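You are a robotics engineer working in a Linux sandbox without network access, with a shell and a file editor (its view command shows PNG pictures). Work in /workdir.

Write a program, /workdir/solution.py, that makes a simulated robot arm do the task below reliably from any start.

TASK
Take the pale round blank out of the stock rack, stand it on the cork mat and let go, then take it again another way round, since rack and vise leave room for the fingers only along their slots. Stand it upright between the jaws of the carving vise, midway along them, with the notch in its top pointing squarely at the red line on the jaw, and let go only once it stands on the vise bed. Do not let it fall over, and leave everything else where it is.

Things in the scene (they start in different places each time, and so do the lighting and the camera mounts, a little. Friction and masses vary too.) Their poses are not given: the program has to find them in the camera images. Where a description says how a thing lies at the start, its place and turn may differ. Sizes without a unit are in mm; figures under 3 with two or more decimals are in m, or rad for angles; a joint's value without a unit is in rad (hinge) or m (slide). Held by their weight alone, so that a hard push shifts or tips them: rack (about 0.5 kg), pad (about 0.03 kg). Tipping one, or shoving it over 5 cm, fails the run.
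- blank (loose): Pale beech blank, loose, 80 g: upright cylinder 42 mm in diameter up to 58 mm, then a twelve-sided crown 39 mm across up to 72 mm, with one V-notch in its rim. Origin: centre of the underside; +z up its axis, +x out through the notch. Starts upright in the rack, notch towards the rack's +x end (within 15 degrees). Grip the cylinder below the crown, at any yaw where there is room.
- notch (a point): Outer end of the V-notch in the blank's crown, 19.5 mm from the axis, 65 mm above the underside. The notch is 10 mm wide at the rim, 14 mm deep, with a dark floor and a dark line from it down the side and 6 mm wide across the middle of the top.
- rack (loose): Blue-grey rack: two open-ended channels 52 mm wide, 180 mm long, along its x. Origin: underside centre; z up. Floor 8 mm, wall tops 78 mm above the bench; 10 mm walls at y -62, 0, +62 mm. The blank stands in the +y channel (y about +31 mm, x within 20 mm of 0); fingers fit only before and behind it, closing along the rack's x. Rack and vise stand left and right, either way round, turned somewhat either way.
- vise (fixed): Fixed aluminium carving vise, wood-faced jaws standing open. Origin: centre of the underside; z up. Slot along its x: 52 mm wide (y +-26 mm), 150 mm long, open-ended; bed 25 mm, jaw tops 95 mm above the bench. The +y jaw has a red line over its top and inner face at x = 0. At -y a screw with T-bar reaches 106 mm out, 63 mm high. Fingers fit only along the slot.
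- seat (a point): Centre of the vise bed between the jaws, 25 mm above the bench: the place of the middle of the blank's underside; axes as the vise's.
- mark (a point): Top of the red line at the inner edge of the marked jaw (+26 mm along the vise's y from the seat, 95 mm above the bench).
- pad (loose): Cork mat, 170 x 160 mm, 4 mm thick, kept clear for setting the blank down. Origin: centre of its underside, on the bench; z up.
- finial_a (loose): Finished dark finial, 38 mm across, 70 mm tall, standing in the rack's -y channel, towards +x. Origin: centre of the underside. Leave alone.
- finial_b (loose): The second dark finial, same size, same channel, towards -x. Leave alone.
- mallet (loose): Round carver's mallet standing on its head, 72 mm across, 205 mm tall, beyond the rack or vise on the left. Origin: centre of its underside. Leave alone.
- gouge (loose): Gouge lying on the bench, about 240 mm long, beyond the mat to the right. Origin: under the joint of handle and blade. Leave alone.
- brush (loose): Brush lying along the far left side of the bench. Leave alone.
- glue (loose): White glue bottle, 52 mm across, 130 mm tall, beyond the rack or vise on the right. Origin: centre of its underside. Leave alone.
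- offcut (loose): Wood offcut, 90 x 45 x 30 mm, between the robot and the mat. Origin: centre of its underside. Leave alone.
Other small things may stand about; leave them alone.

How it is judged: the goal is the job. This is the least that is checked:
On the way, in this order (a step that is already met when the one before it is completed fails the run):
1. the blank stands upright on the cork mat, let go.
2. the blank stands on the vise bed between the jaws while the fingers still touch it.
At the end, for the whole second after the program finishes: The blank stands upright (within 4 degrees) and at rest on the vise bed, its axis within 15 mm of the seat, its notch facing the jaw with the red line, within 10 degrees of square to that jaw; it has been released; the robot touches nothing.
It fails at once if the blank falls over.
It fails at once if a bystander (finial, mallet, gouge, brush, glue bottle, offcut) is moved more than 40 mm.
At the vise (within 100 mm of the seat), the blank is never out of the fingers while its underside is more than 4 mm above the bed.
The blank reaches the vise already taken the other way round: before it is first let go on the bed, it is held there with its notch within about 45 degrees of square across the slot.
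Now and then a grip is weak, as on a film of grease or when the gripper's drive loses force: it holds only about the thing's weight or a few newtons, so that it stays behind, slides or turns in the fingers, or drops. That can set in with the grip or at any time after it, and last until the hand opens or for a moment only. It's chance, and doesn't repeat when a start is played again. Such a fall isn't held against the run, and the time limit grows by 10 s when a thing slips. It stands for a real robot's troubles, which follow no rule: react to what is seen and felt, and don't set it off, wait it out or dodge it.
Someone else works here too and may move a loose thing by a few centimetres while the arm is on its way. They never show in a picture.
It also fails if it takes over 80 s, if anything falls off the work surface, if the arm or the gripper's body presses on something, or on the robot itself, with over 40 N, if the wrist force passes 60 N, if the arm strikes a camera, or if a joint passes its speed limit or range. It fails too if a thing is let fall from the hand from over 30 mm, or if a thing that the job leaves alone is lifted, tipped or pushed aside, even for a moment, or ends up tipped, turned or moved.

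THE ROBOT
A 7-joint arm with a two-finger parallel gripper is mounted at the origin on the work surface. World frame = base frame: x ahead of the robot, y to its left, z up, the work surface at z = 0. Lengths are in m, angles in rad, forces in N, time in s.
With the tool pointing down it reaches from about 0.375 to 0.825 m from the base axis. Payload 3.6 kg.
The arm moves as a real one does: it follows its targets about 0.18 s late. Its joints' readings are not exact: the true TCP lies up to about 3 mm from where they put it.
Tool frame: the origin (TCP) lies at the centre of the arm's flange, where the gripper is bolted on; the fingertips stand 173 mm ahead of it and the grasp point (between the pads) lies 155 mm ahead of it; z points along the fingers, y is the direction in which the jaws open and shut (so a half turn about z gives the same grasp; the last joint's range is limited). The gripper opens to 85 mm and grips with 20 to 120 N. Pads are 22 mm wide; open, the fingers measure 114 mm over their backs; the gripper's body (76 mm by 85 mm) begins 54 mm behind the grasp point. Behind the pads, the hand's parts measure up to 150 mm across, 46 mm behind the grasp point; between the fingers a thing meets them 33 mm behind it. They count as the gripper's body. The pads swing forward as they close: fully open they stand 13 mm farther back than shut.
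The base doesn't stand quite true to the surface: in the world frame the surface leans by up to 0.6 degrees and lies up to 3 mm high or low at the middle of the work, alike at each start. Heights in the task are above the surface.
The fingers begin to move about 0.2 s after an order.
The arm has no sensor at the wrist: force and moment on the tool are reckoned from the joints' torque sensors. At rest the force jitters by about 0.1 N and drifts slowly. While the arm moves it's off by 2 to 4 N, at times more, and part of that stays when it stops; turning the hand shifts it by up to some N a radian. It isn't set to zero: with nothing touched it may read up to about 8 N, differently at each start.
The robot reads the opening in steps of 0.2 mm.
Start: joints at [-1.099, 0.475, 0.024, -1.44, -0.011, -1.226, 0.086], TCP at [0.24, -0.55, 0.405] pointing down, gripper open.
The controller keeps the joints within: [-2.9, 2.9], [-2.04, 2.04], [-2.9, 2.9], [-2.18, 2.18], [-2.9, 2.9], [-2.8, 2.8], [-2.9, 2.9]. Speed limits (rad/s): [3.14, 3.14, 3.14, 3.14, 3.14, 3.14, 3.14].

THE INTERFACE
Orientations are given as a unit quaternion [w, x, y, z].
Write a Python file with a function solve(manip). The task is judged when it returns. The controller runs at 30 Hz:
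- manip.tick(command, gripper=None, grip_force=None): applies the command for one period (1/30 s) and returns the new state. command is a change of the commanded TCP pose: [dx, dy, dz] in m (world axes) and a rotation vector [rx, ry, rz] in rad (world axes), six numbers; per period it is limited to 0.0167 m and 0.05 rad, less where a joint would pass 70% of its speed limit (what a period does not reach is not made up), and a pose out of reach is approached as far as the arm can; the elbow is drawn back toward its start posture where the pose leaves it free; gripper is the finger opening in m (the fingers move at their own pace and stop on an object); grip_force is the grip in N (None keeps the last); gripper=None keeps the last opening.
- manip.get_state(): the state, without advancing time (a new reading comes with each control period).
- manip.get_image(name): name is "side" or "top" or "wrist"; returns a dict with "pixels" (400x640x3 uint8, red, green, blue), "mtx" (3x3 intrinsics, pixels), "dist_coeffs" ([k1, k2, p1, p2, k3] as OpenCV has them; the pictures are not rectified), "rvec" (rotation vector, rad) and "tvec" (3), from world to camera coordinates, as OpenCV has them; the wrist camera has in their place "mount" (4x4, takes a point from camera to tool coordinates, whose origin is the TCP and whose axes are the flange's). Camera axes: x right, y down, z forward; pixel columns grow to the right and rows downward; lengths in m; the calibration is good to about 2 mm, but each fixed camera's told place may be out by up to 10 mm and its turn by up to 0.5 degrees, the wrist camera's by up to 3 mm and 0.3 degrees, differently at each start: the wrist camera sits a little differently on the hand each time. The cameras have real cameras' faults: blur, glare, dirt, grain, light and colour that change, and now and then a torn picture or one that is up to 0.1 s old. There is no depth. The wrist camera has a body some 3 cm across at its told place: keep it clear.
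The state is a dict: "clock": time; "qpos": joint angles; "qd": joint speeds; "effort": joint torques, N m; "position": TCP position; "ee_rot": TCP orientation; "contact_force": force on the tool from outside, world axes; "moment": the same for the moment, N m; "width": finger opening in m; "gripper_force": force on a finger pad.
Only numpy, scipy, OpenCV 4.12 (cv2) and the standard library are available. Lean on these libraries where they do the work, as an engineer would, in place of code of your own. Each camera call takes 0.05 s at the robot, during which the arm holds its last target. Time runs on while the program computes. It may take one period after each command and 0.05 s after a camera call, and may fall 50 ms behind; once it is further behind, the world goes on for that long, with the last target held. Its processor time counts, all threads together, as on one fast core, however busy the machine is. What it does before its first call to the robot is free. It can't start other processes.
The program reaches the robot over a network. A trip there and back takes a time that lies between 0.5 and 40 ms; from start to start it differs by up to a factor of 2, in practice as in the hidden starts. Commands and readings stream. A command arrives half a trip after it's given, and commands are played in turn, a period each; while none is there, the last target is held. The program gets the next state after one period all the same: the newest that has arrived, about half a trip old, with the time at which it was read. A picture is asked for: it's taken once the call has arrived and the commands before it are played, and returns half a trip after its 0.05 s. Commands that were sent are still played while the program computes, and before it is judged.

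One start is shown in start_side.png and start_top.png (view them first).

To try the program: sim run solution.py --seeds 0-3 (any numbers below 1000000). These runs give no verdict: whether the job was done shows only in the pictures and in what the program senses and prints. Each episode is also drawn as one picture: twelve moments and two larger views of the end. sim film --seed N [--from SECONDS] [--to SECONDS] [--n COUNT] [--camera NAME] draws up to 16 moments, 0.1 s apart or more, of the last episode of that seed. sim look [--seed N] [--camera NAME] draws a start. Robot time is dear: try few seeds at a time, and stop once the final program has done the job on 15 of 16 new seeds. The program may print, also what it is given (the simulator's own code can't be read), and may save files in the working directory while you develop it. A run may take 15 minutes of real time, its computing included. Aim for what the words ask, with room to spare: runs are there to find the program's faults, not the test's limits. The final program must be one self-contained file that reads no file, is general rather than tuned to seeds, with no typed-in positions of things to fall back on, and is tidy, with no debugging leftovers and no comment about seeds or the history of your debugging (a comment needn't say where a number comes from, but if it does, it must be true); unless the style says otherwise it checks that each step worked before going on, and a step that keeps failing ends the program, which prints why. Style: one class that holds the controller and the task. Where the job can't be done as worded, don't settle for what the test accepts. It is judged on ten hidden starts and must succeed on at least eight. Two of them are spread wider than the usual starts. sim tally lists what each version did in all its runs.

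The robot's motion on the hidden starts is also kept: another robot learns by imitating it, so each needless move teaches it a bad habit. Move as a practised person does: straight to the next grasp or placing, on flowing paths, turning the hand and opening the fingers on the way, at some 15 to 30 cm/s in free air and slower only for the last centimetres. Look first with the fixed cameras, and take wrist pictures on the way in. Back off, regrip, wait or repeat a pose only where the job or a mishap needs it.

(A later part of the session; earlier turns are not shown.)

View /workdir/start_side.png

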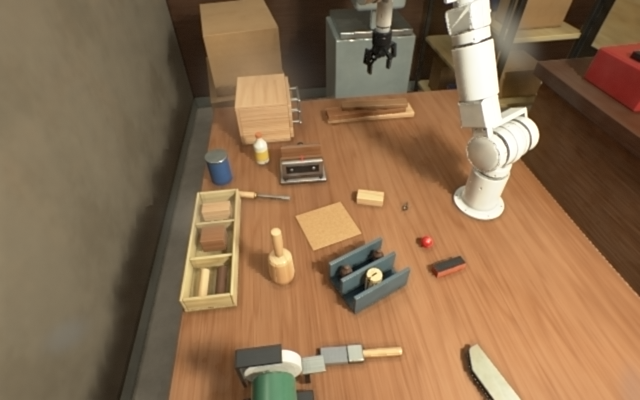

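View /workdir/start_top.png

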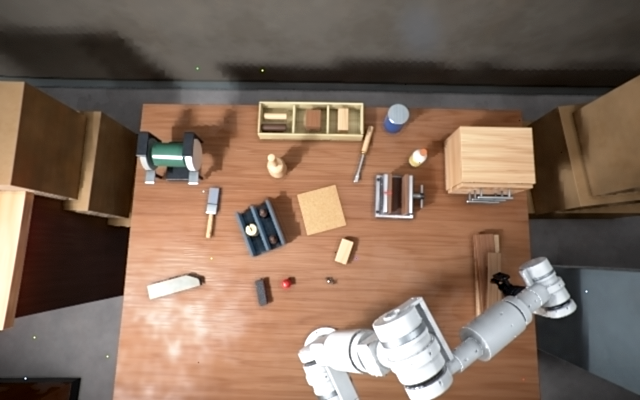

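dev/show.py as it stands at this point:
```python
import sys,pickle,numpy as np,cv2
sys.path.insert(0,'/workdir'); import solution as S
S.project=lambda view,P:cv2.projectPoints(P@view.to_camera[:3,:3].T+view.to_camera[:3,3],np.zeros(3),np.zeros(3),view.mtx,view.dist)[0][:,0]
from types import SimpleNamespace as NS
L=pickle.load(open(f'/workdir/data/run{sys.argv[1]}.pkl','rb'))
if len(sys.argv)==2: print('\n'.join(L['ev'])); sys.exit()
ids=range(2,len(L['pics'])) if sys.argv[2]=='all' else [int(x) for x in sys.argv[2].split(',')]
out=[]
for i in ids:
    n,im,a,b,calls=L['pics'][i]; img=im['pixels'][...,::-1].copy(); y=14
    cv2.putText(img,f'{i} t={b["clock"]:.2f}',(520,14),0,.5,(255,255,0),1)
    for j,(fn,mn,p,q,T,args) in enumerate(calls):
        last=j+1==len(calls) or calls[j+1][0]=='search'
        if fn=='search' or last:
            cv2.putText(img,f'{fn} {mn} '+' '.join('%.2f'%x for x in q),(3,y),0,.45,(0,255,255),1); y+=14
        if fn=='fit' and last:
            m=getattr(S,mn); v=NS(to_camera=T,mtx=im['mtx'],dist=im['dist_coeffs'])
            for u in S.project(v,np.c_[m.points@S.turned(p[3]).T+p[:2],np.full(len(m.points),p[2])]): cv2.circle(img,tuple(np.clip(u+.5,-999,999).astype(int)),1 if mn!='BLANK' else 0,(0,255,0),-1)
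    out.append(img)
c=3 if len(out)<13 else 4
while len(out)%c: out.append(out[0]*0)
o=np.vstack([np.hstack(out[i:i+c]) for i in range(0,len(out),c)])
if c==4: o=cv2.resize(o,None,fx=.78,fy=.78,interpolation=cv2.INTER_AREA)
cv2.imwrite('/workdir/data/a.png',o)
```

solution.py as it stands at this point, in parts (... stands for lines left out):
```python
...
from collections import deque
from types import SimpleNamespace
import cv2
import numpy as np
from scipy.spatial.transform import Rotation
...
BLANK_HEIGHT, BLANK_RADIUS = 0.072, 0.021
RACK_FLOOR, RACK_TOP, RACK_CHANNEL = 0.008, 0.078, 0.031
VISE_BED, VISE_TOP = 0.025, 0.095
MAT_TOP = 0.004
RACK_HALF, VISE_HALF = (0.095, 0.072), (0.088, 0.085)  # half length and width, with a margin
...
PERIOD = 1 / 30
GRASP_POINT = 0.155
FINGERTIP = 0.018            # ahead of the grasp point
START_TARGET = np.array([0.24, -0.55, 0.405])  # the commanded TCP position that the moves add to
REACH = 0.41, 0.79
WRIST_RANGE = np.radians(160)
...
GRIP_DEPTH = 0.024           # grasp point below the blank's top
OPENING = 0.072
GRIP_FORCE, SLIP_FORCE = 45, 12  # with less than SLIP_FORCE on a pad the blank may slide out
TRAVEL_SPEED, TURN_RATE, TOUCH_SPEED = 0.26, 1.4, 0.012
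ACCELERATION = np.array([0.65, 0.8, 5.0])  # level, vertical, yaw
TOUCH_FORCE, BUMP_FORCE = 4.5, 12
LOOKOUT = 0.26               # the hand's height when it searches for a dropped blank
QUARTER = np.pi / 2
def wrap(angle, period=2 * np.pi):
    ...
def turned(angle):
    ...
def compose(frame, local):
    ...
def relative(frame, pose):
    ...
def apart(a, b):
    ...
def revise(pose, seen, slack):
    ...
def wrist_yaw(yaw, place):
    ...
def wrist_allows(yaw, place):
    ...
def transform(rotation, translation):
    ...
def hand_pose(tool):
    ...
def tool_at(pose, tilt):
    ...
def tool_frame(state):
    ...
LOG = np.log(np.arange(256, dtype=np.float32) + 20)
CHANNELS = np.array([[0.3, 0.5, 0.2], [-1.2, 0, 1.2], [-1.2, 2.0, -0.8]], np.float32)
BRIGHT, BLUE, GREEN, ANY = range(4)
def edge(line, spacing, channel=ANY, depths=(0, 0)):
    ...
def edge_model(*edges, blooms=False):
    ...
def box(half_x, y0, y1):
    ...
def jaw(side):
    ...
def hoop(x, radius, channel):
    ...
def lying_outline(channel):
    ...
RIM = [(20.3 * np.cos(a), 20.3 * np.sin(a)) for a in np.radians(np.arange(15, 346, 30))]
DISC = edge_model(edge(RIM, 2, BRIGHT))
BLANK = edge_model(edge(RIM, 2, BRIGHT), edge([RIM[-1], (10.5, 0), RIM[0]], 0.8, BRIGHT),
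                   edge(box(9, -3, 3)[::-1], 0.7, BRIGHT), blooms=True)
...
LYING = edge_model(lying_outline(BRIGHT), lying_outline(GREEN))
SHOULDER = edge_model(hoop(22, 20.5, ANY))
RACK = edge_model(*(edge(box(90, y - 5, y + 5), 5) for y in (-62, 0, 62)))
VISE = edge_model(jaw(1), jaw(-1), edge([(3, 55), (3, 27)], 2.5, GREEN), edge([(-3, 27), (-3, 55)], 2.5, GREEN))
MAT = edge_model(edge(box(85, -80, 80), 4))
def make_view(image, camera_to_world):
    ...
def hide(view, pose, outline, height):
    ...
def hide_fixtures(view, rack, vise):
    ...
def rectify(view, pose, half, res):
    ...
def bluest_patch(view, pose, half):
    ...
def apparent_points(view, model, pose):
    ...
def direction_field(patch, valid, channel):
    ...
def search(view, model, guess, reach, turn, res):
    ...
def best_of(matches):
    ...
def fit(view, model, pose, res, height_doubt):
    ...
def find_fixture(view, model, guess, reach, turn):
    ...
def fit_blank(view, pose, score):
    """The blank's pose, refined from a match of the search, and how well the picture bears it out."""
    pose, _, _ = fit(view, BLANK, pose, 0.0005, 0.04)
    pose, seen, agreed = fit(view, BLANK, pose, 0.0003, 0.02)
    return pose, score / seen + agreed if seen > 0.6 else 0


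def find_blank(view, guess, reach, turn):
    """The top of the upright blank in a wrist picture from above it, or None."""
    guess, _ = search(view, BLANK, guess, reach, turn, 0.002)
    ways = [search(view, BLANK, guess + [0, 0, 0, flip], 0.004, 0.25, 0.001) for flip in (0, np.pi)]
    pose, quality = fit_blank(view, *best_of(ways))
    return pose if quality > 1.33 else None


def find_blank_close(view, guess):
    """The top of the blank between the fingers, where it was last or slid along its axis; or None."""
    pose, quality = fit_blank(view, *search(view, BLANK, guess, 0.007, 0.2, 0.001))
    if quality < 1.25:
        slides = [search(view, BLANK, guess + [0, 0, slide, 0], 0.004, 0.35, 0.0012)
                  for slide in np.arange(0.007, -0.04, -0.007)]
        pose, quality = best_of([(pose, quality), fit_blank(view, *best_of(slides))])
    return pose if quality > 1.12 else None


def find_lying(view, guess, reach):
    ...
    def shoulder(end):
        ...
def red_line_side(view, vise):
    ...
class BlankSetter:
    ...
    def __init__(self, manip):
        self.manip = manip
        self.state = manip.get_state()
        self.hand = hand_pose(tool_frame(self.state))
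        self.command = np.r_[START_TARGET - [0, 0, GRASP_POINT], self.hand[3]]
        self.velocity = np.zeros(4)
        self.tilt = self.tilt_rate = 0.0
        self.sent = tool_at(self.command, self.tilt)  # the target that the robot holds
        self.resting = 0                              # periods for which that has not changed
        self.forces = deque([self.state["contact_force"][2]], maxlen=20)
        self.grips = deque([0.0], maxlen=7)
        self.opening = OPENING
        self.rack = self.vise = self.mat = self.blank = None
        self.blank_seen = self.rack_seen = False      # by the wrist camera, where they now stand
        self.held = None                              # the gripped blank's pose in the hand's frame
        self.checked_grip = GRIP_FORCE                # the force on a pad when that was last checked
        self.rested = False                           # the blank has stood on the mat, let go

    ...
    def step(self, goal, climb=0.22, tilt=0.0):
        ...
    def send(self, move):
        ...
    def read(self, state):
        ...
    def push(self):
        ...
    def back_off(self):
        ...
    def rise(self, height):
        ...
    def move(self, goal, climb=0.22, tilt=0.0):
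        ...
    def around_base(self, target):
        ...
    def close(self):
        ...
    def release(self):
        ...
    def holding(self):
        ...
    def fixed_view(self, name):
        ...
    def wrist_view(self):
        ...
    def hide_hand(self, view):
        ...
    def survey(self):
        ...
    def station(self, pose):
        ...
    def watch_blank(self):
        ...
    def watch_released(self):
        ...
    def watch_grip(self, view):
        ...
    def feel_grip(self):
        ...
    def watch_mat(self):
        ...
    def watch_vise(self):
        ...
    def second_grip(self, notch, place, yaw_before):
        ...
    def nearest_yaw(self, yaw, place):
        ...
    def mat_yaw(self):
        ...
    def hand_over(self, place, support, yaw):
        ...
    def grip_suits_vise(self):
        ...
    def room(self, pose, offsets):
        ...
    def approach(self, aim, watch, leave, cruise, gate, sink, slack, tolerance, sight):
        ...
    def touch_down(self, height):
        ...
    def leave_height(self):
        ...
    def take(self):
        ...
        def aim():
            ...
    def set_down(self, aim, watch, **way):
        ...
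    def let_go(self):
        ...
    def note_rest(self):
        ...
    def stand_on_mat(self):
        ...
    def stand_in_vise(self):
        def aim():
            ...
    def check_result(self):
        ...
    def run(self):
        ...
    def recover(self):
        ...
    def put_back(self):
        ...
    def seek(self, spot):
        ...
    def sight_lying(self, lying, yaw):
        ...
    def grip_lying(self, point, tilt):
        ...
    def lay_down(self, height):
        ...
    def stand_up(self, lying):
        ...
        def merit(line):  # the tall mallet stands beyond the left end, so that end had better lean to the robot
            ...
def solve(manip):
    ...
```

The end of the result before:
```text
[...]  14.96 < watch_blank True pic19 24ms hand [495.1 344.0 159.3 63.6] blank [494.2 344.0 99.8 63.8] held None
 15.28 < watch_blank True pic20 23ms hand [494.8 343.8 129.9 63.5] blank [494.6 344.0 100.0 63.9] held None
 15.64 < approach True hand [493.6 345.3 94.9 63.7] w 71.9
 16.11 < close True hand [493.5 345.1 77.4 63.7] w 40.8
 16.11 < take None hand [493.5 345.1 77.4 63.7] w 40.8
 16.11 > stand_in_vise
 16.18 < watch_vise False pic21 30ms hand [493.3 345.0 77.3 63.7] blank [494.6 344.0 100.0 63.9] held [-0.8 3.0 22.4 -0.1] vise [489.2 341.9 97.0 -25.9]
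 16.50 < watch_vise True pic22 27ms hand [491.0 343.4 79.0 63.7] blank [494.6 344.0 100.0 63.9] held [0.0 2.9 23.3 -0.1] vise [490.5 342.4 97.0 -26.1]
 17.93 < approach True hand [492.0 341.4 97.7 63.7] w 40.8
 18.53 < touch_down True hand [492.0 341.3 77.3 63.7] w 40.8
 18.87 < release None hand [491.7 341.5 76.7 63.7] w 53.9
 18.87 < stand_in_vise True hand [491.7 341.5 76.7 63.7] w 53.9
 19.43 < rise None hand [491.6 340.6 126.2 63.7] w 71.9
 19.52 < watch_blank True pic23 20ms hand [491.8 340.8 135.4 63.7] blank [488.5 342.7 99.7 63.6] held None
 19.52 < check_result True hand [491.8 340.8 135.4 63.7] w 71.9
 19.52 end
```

```bash
cd /workdir && python3 dev/show.py 24 2,4,5,8,17,18 >/dev/null
```

View /workdir/data/a.png

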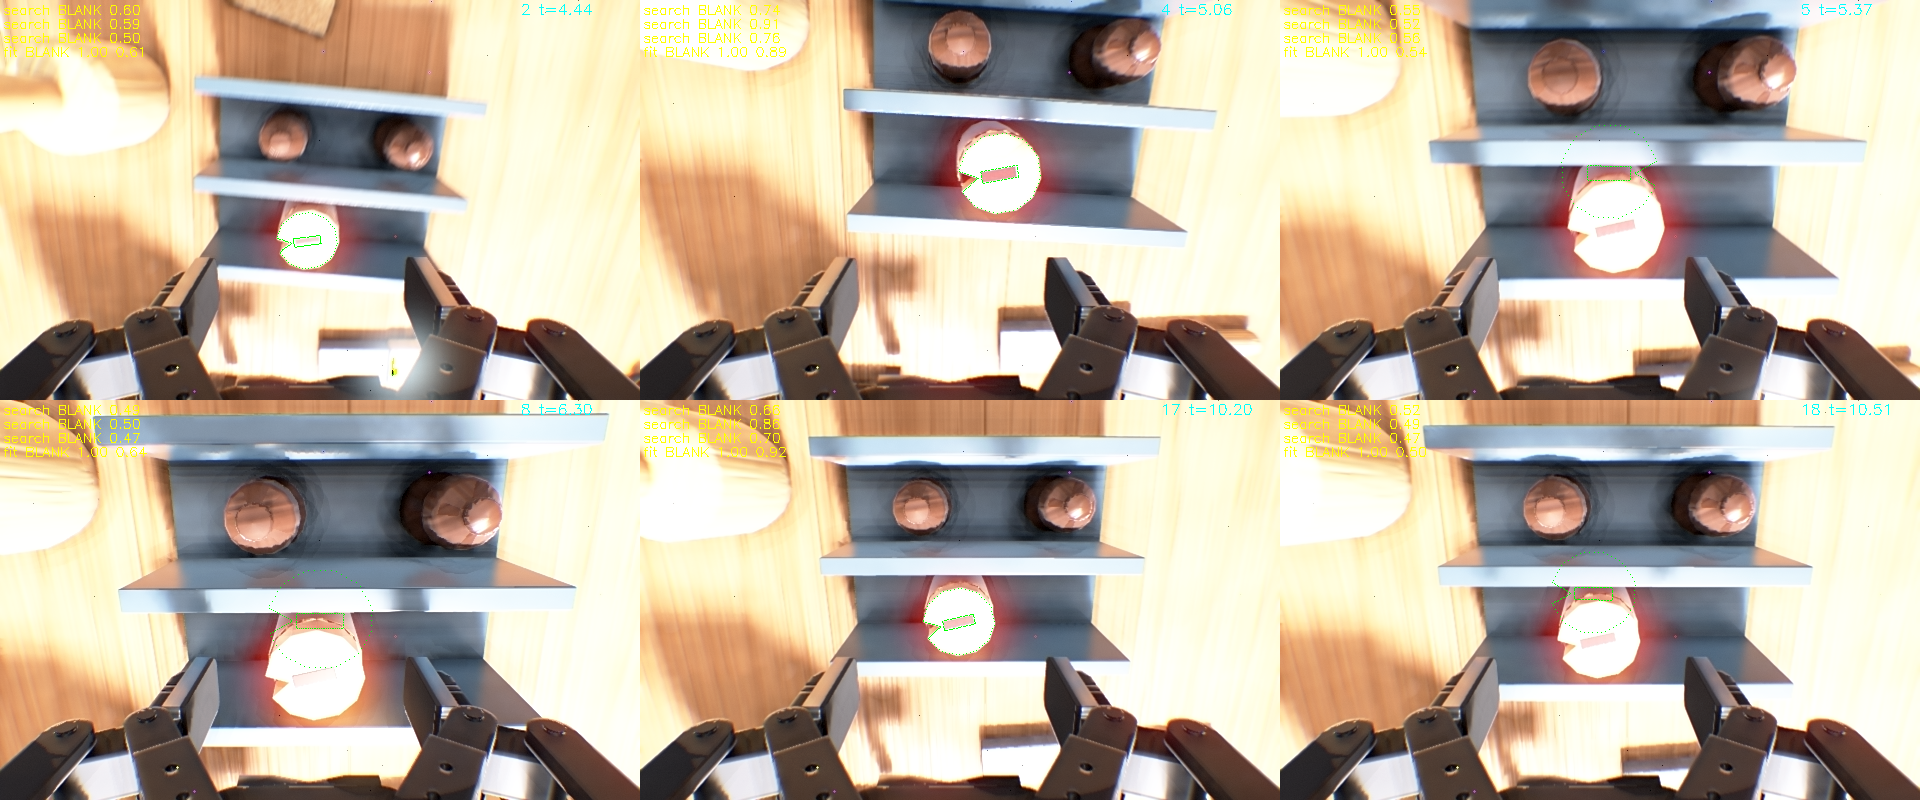

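```bash
cd /workdir && python3 - <<'P'
s=open('solution.py').read()
old=s[s.index("def find_blank(view"):s.index("def find_blank_close(")]
new='''def find_blank(view, guess, reach, turn):
    """The top of the upright blank in a wrist picture from above it, or None."""
    for by_rim in (False, True):  # glare can wash out all but the rim
        if by_rim:
            guess, reach = search(view, DISC, guess, reach, 0, 0.002)[0], 0.004
        rough, _ = search(view, BLANK, guess, reach, turn, 0.002)
        ways = [search(view, BLANK, rough + [0, 0, 0, flip], 0.004, 0.25, 0.001) for flip in (0, np.pi)]
        pose, quality = fit_blank(view, *best_of(ways))
        if quality > 1.33:
            return pose
    return None


'''
open('solution.py','w').write(s.replace(old,new))
P
cat > dev/t6.py <<'P'
import sys,pickle,glob,numpy as np
sys.path.insert(0,'/workdir')
import solution as S
Q=[]
_fb=S.fit_blank
def fb(*a):
    r=_fb(*a); Q.append(r[1]); return r
S.fit_blank=fb
n=0
for f in sorted(glob.glob('/workdir/data/run*.pkl')):
    L=pickle.load(open(f,'rb'))
    for i,(nm,im,a,b,calls) in enumerate(L['pics']):
        if nm!='wrist' or len(calls)<5 or [c[:2] for c in calls[:3]]!=[('search','BLANK')]*3 or calls[3][0]!='fit': continue
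        c=calls[0]; v=S.make_view(im,np.linalg.inv(c[4])); Q.clear()
        g,reach,turn,res=c[5]
        r=S.find_blank(v,g,reach,turn); n+=1
        if len(Q)>1: print(f[-10:],i,np.round(Q,2),None if r is None else np.round(r*[1e3,1e3,1e3,57.3],1),'guess',np.round(g*[1e3,1e3,1e3,57.3],1),reach)
print(n)
P
python3 dev/t6.py
```

```text
a/run0.pkl 2 [0.97 0.97] None guess [ 632.2 -274.4   81.2   12.1] 0.06
/run10.pkl 5 [0.91 0.62] None guess [590.   27.3  80.  -35.5] (0.1, 0.18)
/run11.pkl 2 [1.11 1.11] None guess [ 484.7 -133.    79.   -31.9] 0.06
/run11.pkl 7 [1.03 0.66] None guess [537.6  44.9  80.  -79.6] (0.1, 0.18)
/run12.pkl 7 [0.93 0.66] None guess [669.8 139.8  80.  -48.9] (0.1, 0.18)
/run12.pkl 11 [1.26 0.69] None guess [685.6 120.9  80.  -72.3] 0.06
/run13.pkl 8 [0.86 0.64] None guess [546.2  69.1  80.  -51.1] (0.1, 0.18)
/run13.pkl 9 [1.17 0.64] None guess [458.3 178.   80.  -51.1] (0.1, 0.18)
/run13.pkl 10 [0.91 0.6 ] None guess [634.1 -39.9  80.  -51.1] (0.1, 0.18)
/run13.pkl 11 [1. 0.] None guess [ 491.6 -256.4   81.3  -37.4] 0.03
/run16.pkl 2 [1.04 1.04] None guess [499.1 321.5  84.5  29.3] 0.06
/run17.pkl 2 [1.28 1.28] None guess [ 451.3 -127.6   82.3   -4.4] 0.06
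/run19.pkl 2 [1.31 1.31] None guess [518.7 224.8  80.1 -23. ] 0.06
/run24.pkl 2 [1.13 1.16] None guess [585.3 340.5  80.4  13. ] 0.06
/run24.pkl 5 [1.1  1.57] [586.1 341.1  80.7  13.1] guess [585.3 340.5  80.4  13. ] 0.06
/run24.pkl 6 [1.06 1.48] [585.9 341.1  80.2  13. ] guess [585.3 340.5  80.4  13. ] 0.06
/run24.pkl 7 [1.06 1.49] [585.9 340.6  81.1  12.9] guess [585.3 340.5  80.4  13. ] 0.06
/run24.pkl 8 [1.14 1.62] [585.9 340.6  80.8  12.9] guess [585.3 340.5  80.4  13. ] 0.06
/run24.pkl 9 [1.11 1.49] [585.9 340.6  81.   12.9] guess [585.3 340.5  80.4  13. ] 0.06
/run24.pkl 10 [1.1  1.59] [586.1 340.5  81.4  13.1] guess [585.3 340.5  80.4  13. ] 0.06
/run24.pkl 11 [1.11 1.51] [585.9 340.6  81.1  12.7] guess [585.3 340.5  80.4  13. ] 0.06
/run24.pkl 18 [0.99 1.69] [585.9 341.4  79.6  13.1] guess [585.9 341.6  79.7  12.8] 0.06
a/run7.pkl 9 [1.14 0.66] None guess [ 577.7  221.4   80.  -113.5] (0.1, 0.18)
a/run7.pkl 11 [0 0] None guess [686.7  70.5  77.9  30.2] 0.03
155
```

```bash
cd /workdir && python3 - <<'P'
import subprocess,cv2,numpy as np
ims=[]
for r in (0,11,16,17,19,24):
    subprocess.run(['python3','dev/show.py',str(r),'2'],capture_output=True)
    ims.append(cv2.imread('data/a.png')[:400,:640])
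cv2.imwrite('data/c.png',np.vstack([np.hstack(ims[:3]),np.hstack(ims[3:])]))
P
```

View /workdir/data/c.png

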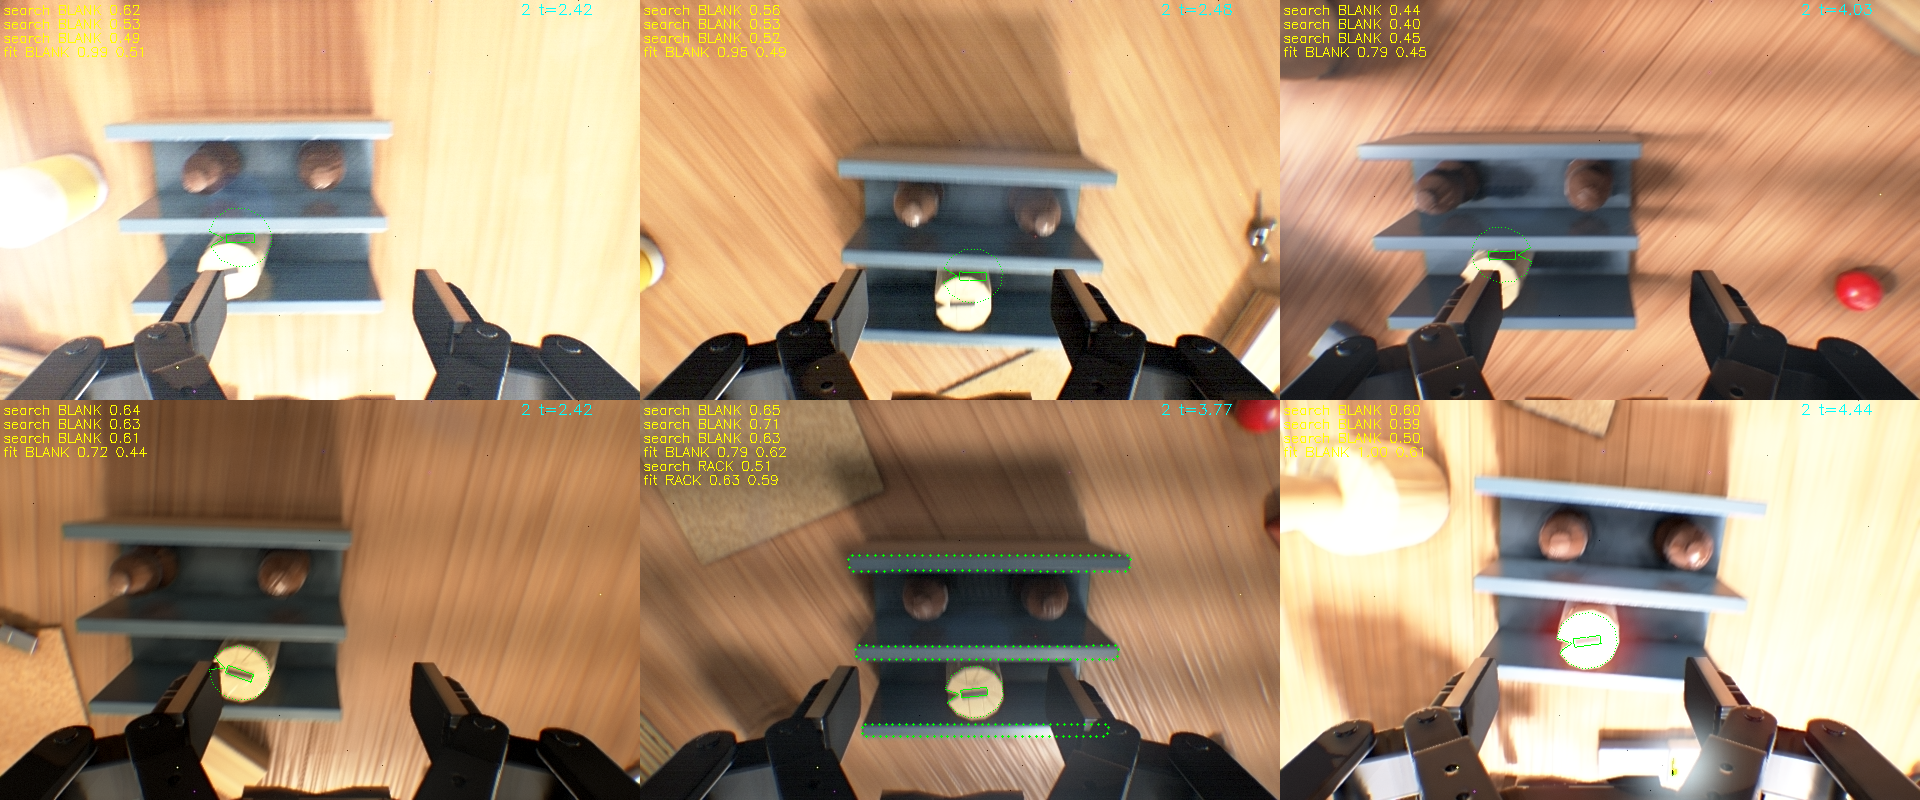

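```bash
cd /workdir && python3 - <<'P'
s=open('solution.py').read()
s=s.replace("""        self.command = np.r_[START_TARGET - [0, 0, GRASP_POINT], self.hand[3]]
""","""        self.command = self.hand.copy()
        if np.linalg.norm(self.state["position"] - START_TARGET) < 0.01:  # the arm rests a little off its target
            self.command[:3] = START_TARGET - [0, 0, GRASP_POINT]
""")
open('solution.py','w').write(s)
import ast,re,collections
t=ast.parse(s)
names=[]
for n in ast.walk(t):
    if isinstance(n,ast.FunctionDef): names.append(n.name)
for n in t.body:
    if isinstance(n,ast.Assign):
        for x in ast.walk(n.targets[0]):
            if isinstance(x,ast.Name): names.append(x.id)
names+=set(re.findall(r'self\.(\w+)',s))
print([n for n in names if len(re.findall(r'\b'+n+r'\b',s))<2])
print([l for l in s.splitlines() if len(l)>120], re.findall(r'seed|debug|open\(|TODO',s))
P
sim run solution.py --seeds 100-103
```

```text
['__init__']
[] []
seed 100: ran (16.22 s, 0.33 s of it while the program computed)
  peaks (forces smoothed over 0.04 s; joint_speed as a share of its limit): {'wrist_N': 13.32, 'joint_speed': 0.39}
  printed:
    The blank stands 0.8 mm from the seat, its notch -0.3 degrees from square.
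seed 101: ran (18.57 s, 0.28 s of it while the program computed)
  peaks (forces smoothed over 0.04 s; joint_speed as a share of its limit): {'wrist_N': 12.25, 'joint_speed': 0.5}
  printed:
    The blank stands 2.0 mm from the seat, its notch 0.4 degrees from square.
seed 102: ran (17.78 s, 0.35 s of it while the program computed)
  peaks (forces smoothed over 0.04 s; joint_speed as a share of its limit): {'wrist_N': 7.1, 'joint_speed': 0.4}; upsets: ['pad was moved 26 mm at 3.5 s']
  printed:
    The blank stands 1.4 mm from the seat, its notch -0.3 degrees from square.
seed 103: ran (17.07 s, 0.28 s of it while the program computed)
  peaks (forces smoothed over 0.04 s; joint_speed as a share of its limit): {'wrist_N': 10.66, 'joint_speed': 0.4}; upsets: ['pad was moved 18 mm at 3.4 s']
  printed:
    The blank stands 1.2 mm from the seat, its notch -0.5 degrees from square.
seed 100 drawn, picture: /workdir/pics/film_76_100.png
seed 101 drawn, picture: /workdir/pics/film_76_101.png
seed 102 drawn, picture: /workdir/pics/film_76_102.png
seed 103 drawn, picture: /workdir/pics/film_76_103.png
4 run
```

View /workdir/pics/film_76_102.png

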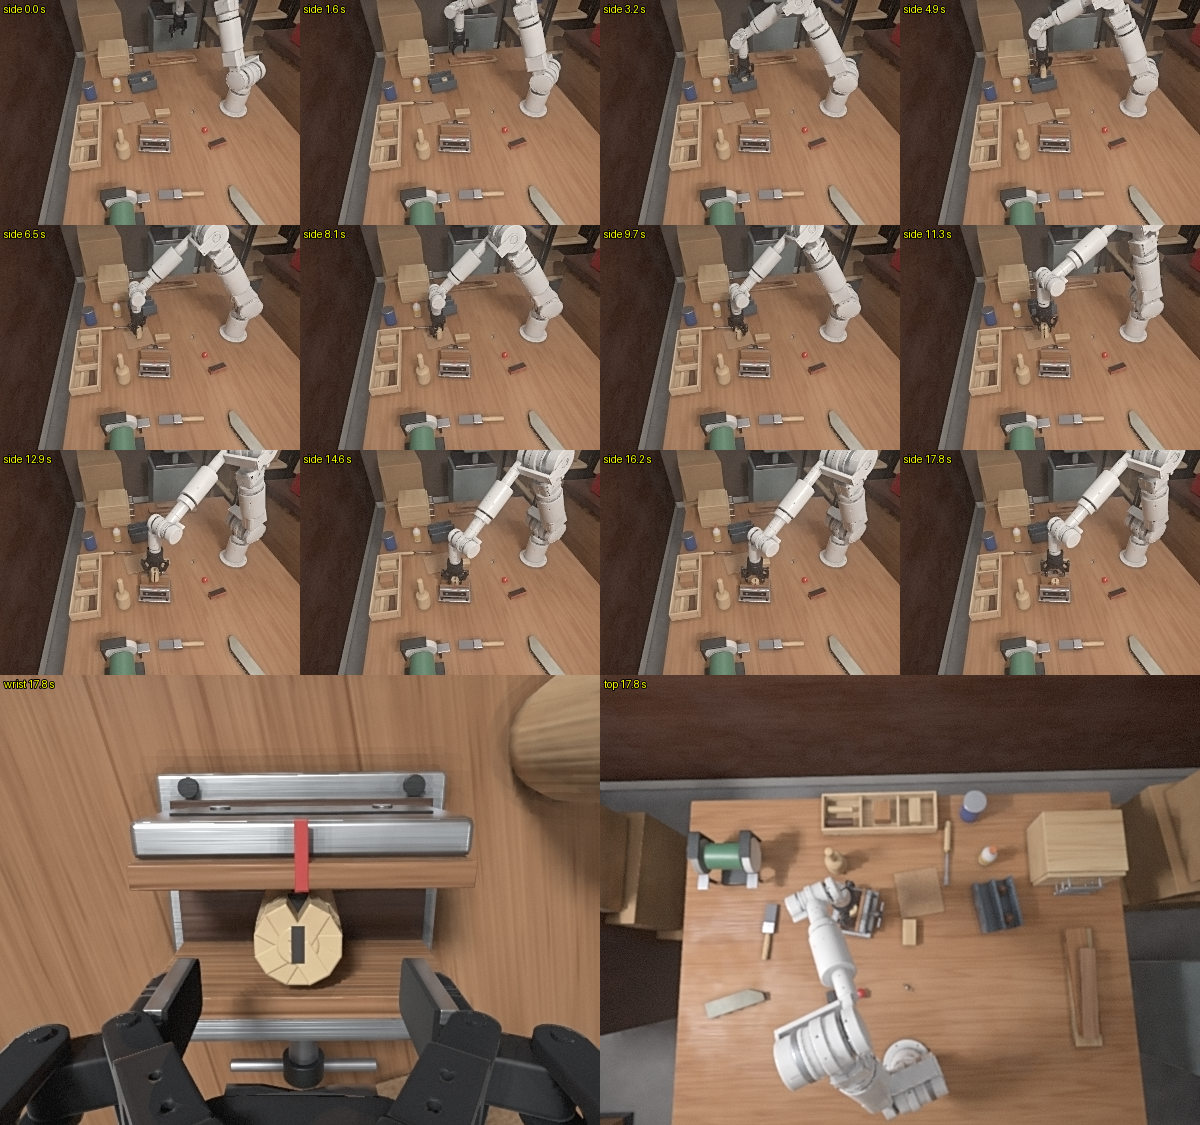

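```bash
cd /workdir && sim run solution.py --seeds 104-109 | sed 's/(forces smoothed.*limit)//'
```

```text
seed 104: ran (17.46 s, 0.38 s of it while the program computed)
  peaks : {'wrist_N': 10.87, 'joint_speed': 0.39}
  printed:
    The blank stands 0.7 mm from the seat, its notch -0.3 degrees from square.
seed 105: ran (17.1 s, 0.32 s of it while the program computed)
  peaks : {'wrist_N': 10.27, 'joint_speed': 0.4}; upsets: ['pad was moved 29 mm at 5.7 s']
  printed:
    The blank stands 1.3 mm from the seat, its notch -1.2 degrees from square.
seed 106: ran (17.72 s, 0.41 s of it while the program computed)
  peaks : {'wrist_N': 15.47, 'joint_speed': 0.44}
  printed:
    The blank stands 1.6 mm from the seat, its notch -1.6 degrees from square.
seed 107: ran (15.61 s, 0.36 s of it while the program computed)
  peaks : {'wrist_N': 11.81, 'joint_speed': 0.38}
  printed:
    The blank stands 2.0 mm from the seat, its notch -0.1 degrees from square.
seed 108: ran (15.32 s, 0.29 s of it while the program computed)
  peaks : {'wrist_N': 15.0, 'joint_speed': 0.39}; upsets: ['pad was moved 27 mm at 4.9 s']
  printed:
    The blank stands 1.3 mm from the seat, its notch 0.4 degrees from square.
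seed 109: ran (17.97 s, 0.33 s of it while the program computed)
  peaks : {'wrist_N': 17.74, 'joint_speed': 0.37}
  printed:
    The blank stands 1.2 mm from the seat, its notch -0.6 degrees from square.
seed 104 drawn, picture: /workdir/pics/film_82_104.png
seed 105 drawn, picture: /workdir/pics/film_82_105.png
seed 106 drawn, picture: /workdir/pics/film_82_106.png
seed 107 drawn, picture: /workdir/pics/film_82_107.png
seed 108 drawn, picture: /workdir/pics/film_82_108.png
seed 109 drawn, picture: /workdir/pics/film_82_109.png
6 run
```

```bash
cd /workdir && sim run solution.py --seeds 110-115 | sed 's/(forces smoothed.*limit)//'
```

```text
seed 110: ran (20.33 s, 0.37 s of it while the program computed)
  peaks : {'wrist_N': 13.44, 'joint_speed': 0.42}
  printed:
    The grip has weakened: putting the blank back to take it again.
    The blank stands 1.8 mm from the seat, its notch 0.1 degrees from square.
seed 111: ran (16.27 s, 0.36 s of it while the program computed)
  peaks : {'wrist_N': 15.36, 'joint_speed': 0.4}
  printed:
    The blank stands 1.4 mm from the seat, its notch -0.3 degrees from square.
seed 112: ran (15.66 s, 0.36 s of it while the program computed)
  peaks : {'wrist_N': 14.12, 'joint_speed': 0.37}
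  printed:
    The blank stands 0.7 mm from the seat, its notch -0.3 degrees from square.
seed 113: ran (16.56 s, 0.3 s of it while the program computed)
  peaks : {'wrist_N': 11.13, 'joint_speed': 0.39}
  printed:
    The blank stands 1.6 mm from the seat, its notch -0.6 degrees from square.
seed 114: ran (17.92 s, 0.34 s of it while the program computed)
  peaks : {'wrist_N': 13.45, 'joint_speed': 0.39}
  printed:
    The blank stands 0.4 mm from the seat, its notch -0.2 degrees from square.
seed 115: ran (18.87 s, 0.29 s of it while the program computed)
  peaks : {'wrist_N': 22.16, 'joint_speed': 0.42}
  printed:
    The blank stands 0.8 mm from the seat, its notch -1.2 degrees from square.
seed 110 drawn, picture: /workdir/pics/film_88_110.png
seed 111 drawn, picture: /workdir/pics/film_88_111.png
seed 112 drawn, picture: /workdir/pics/film_88_112.png
seed 113 drawn, picture: /workdir/pics/film_88_113.png
seed 114 drawn, picture: /workdir/pics/film_88_114.png
seed 115 drawn, picture: /workdir/pics/film_88_115.png
6 run
```

```bash
cd /workdir && python3 - <<'P'
import cv2,glob,numpy as np
W,T=[],[]
for s in range(100,116):
    im=cv2.imread(sorted(glob.glob(f'pics/film_*_{s}.png'))[-1])
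    for L,x in ((W,0),(T,600)):
        c=cv2.resize(im[675:,x:x+600],(480,360)); cv2.putText(c,str(s),(400,30),0,0.9,(0,255,255),2); L.append(c)
for L,n in ((W,'w'),(T,'t')): cv2.imwrite(f'data/end_{n}.png',np.vstack([np.hstack(L[i:i+4]) for i in range(0,16,4)]))
P
sim tally | tail -8
```

View /workdir/data/end_w.png

View /workdir/data/end_t.png

```text
version 12, dev/run.py: 2 runs, on seeds 10,12; peak wrist force 17 N, highest fall 84 mm, largest shift of a thing to be left alone 0 mm
version 13, dev/run.py: 1 runs, on seeds 7; peak wrist force 29 N, highest fall 114 mm, largest shift of a thing to be left alone 0 mm
version 14, dev/run.py: 1 runs, on seeds 5; peak wrist force 11 N, highest fall 0 mm, largest shift of a thing to be left alone 0 mm
version 15, dev/run.py: 1 runs, on seeds 6; peak wrist force 14 N, highest fall 0 mm, largest shift of a thing to be left alone 0 mm
version 16, dev/run.py: 2 runs, on seeds 10-11; peak wrist force 17 N, highest fall 103 mm, largest shift of a thing to be left alone 0 mm
version 17, dev/run.py: 2 runs, on seeds 24-25; peak wrist force 13 N, highest fall 0 mm, largest shift of a thing to be left alone 0 mm
version 18, dev/run.py: 1 runs, on seeds 15; peak wrist force 16 N, highest fall 80 mm, largest shift of a thing to be left alone 0 mm
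version 19, solution.py as it stands: 16 runs, on seeds 100-115; peak wrist force 22 N, highest fall 0 mm, largest shift of a thing to be left alone 0 mm
```

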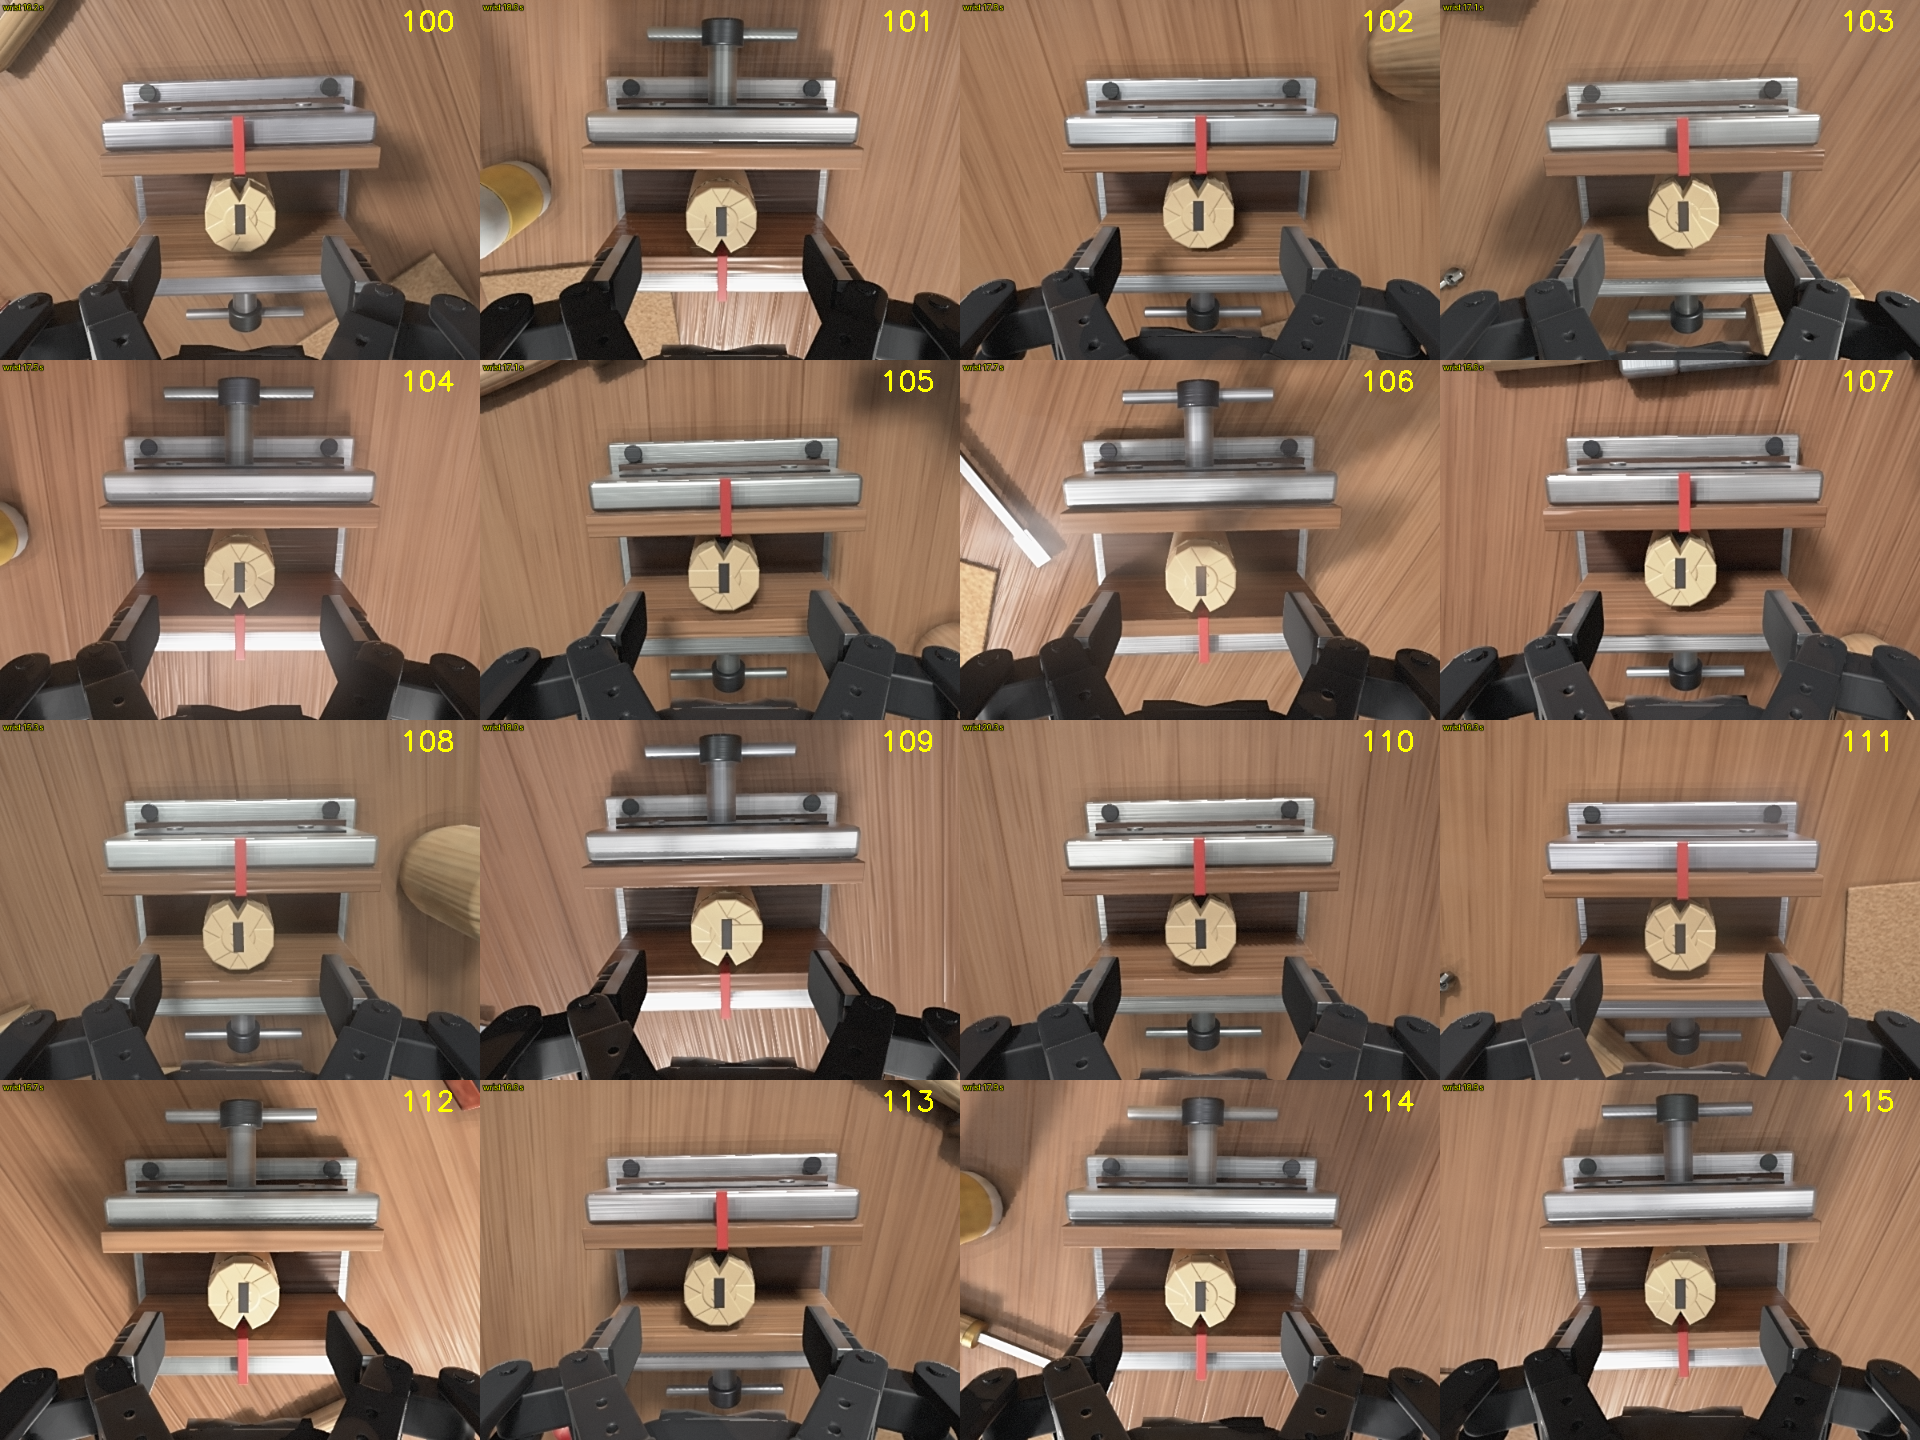

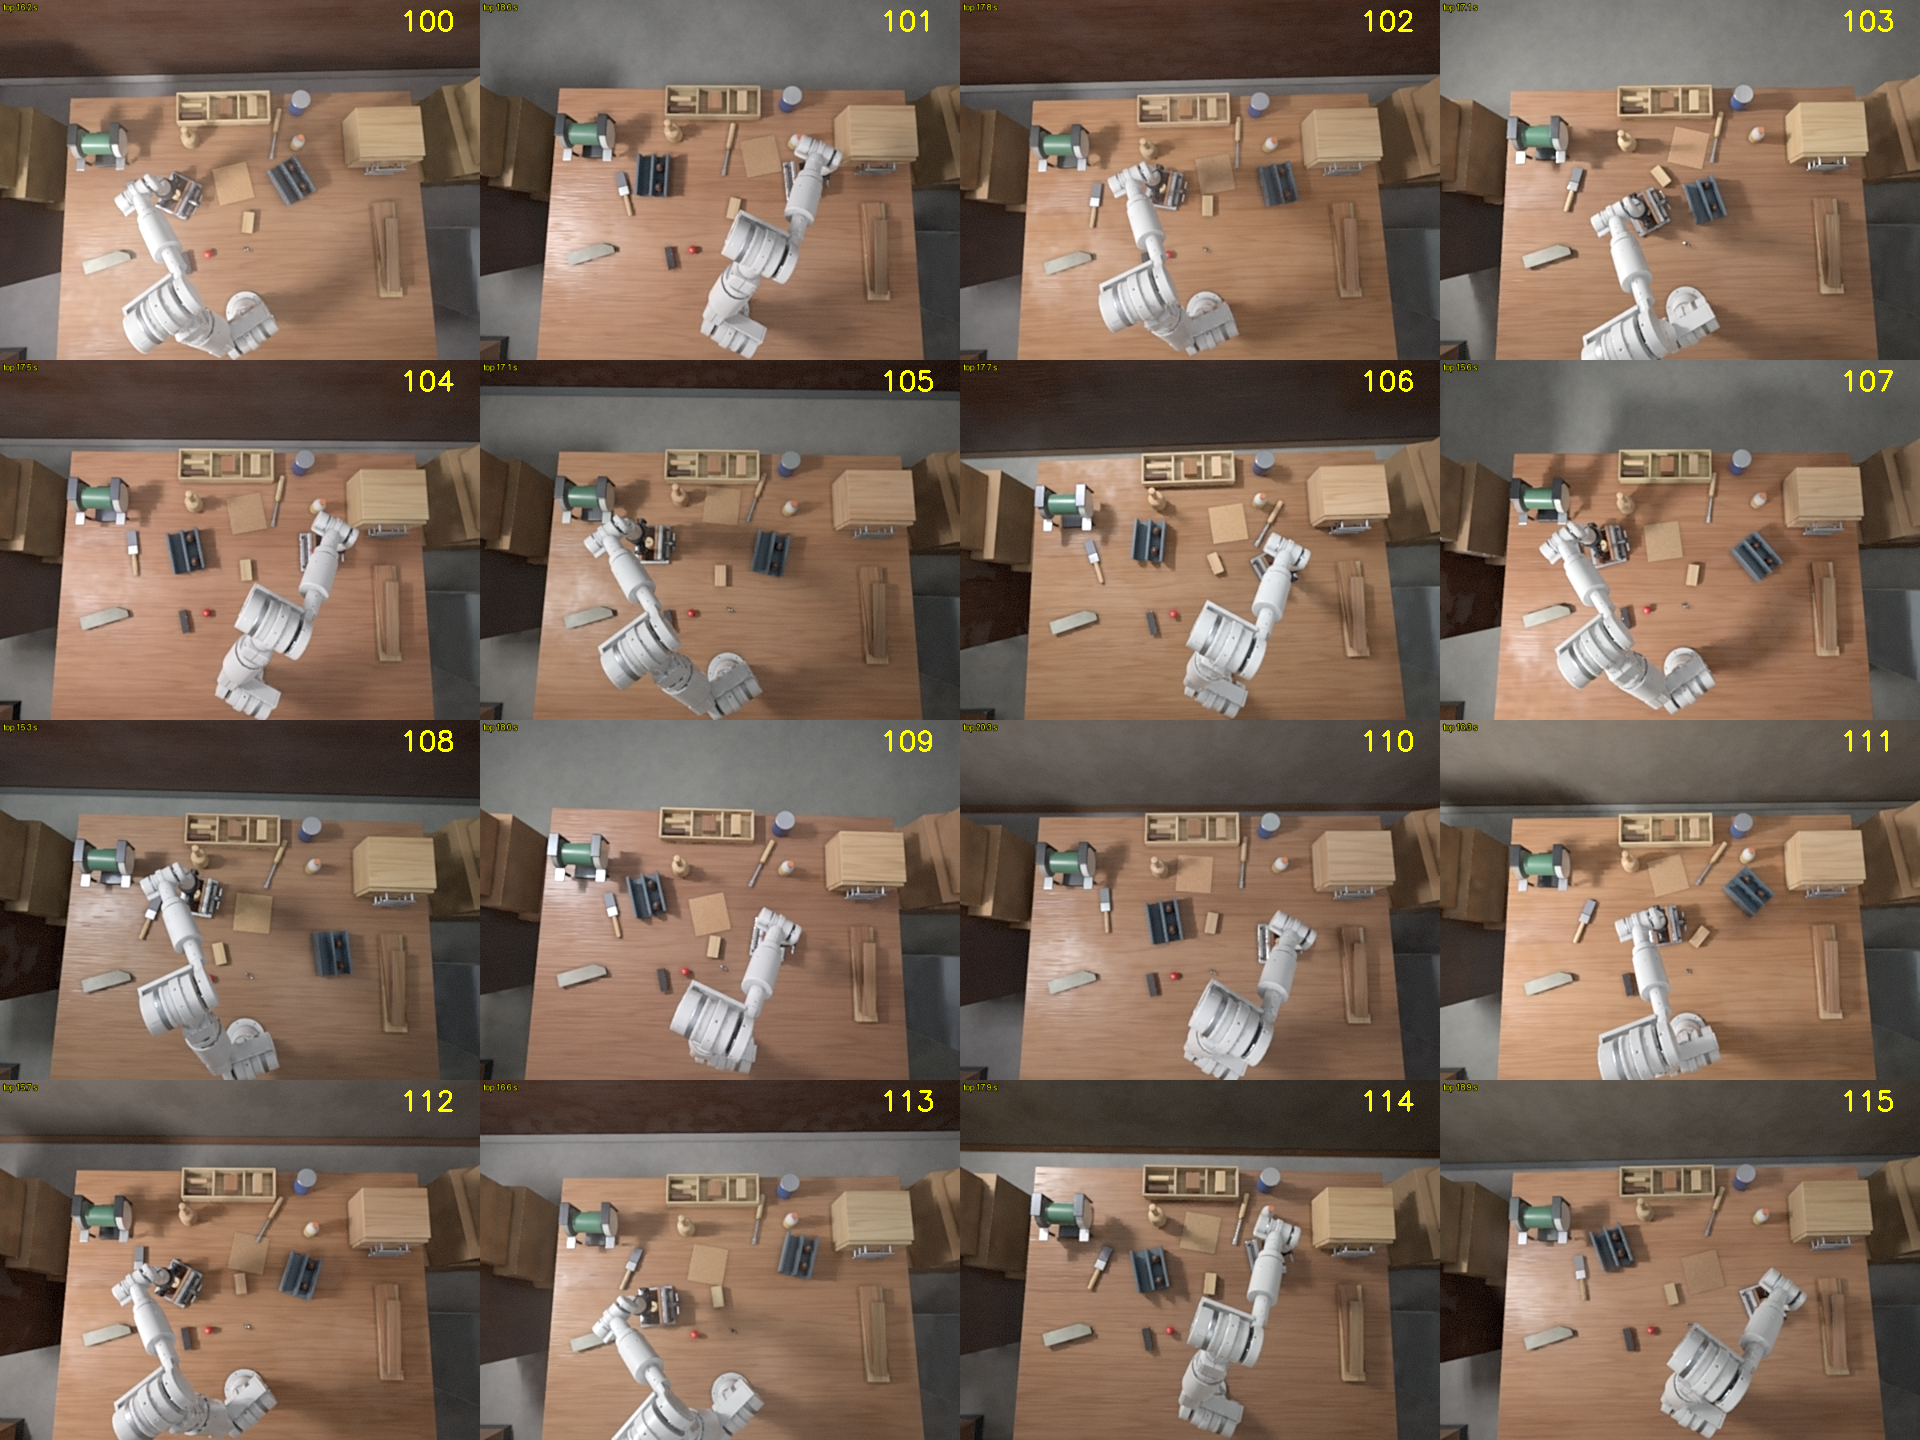

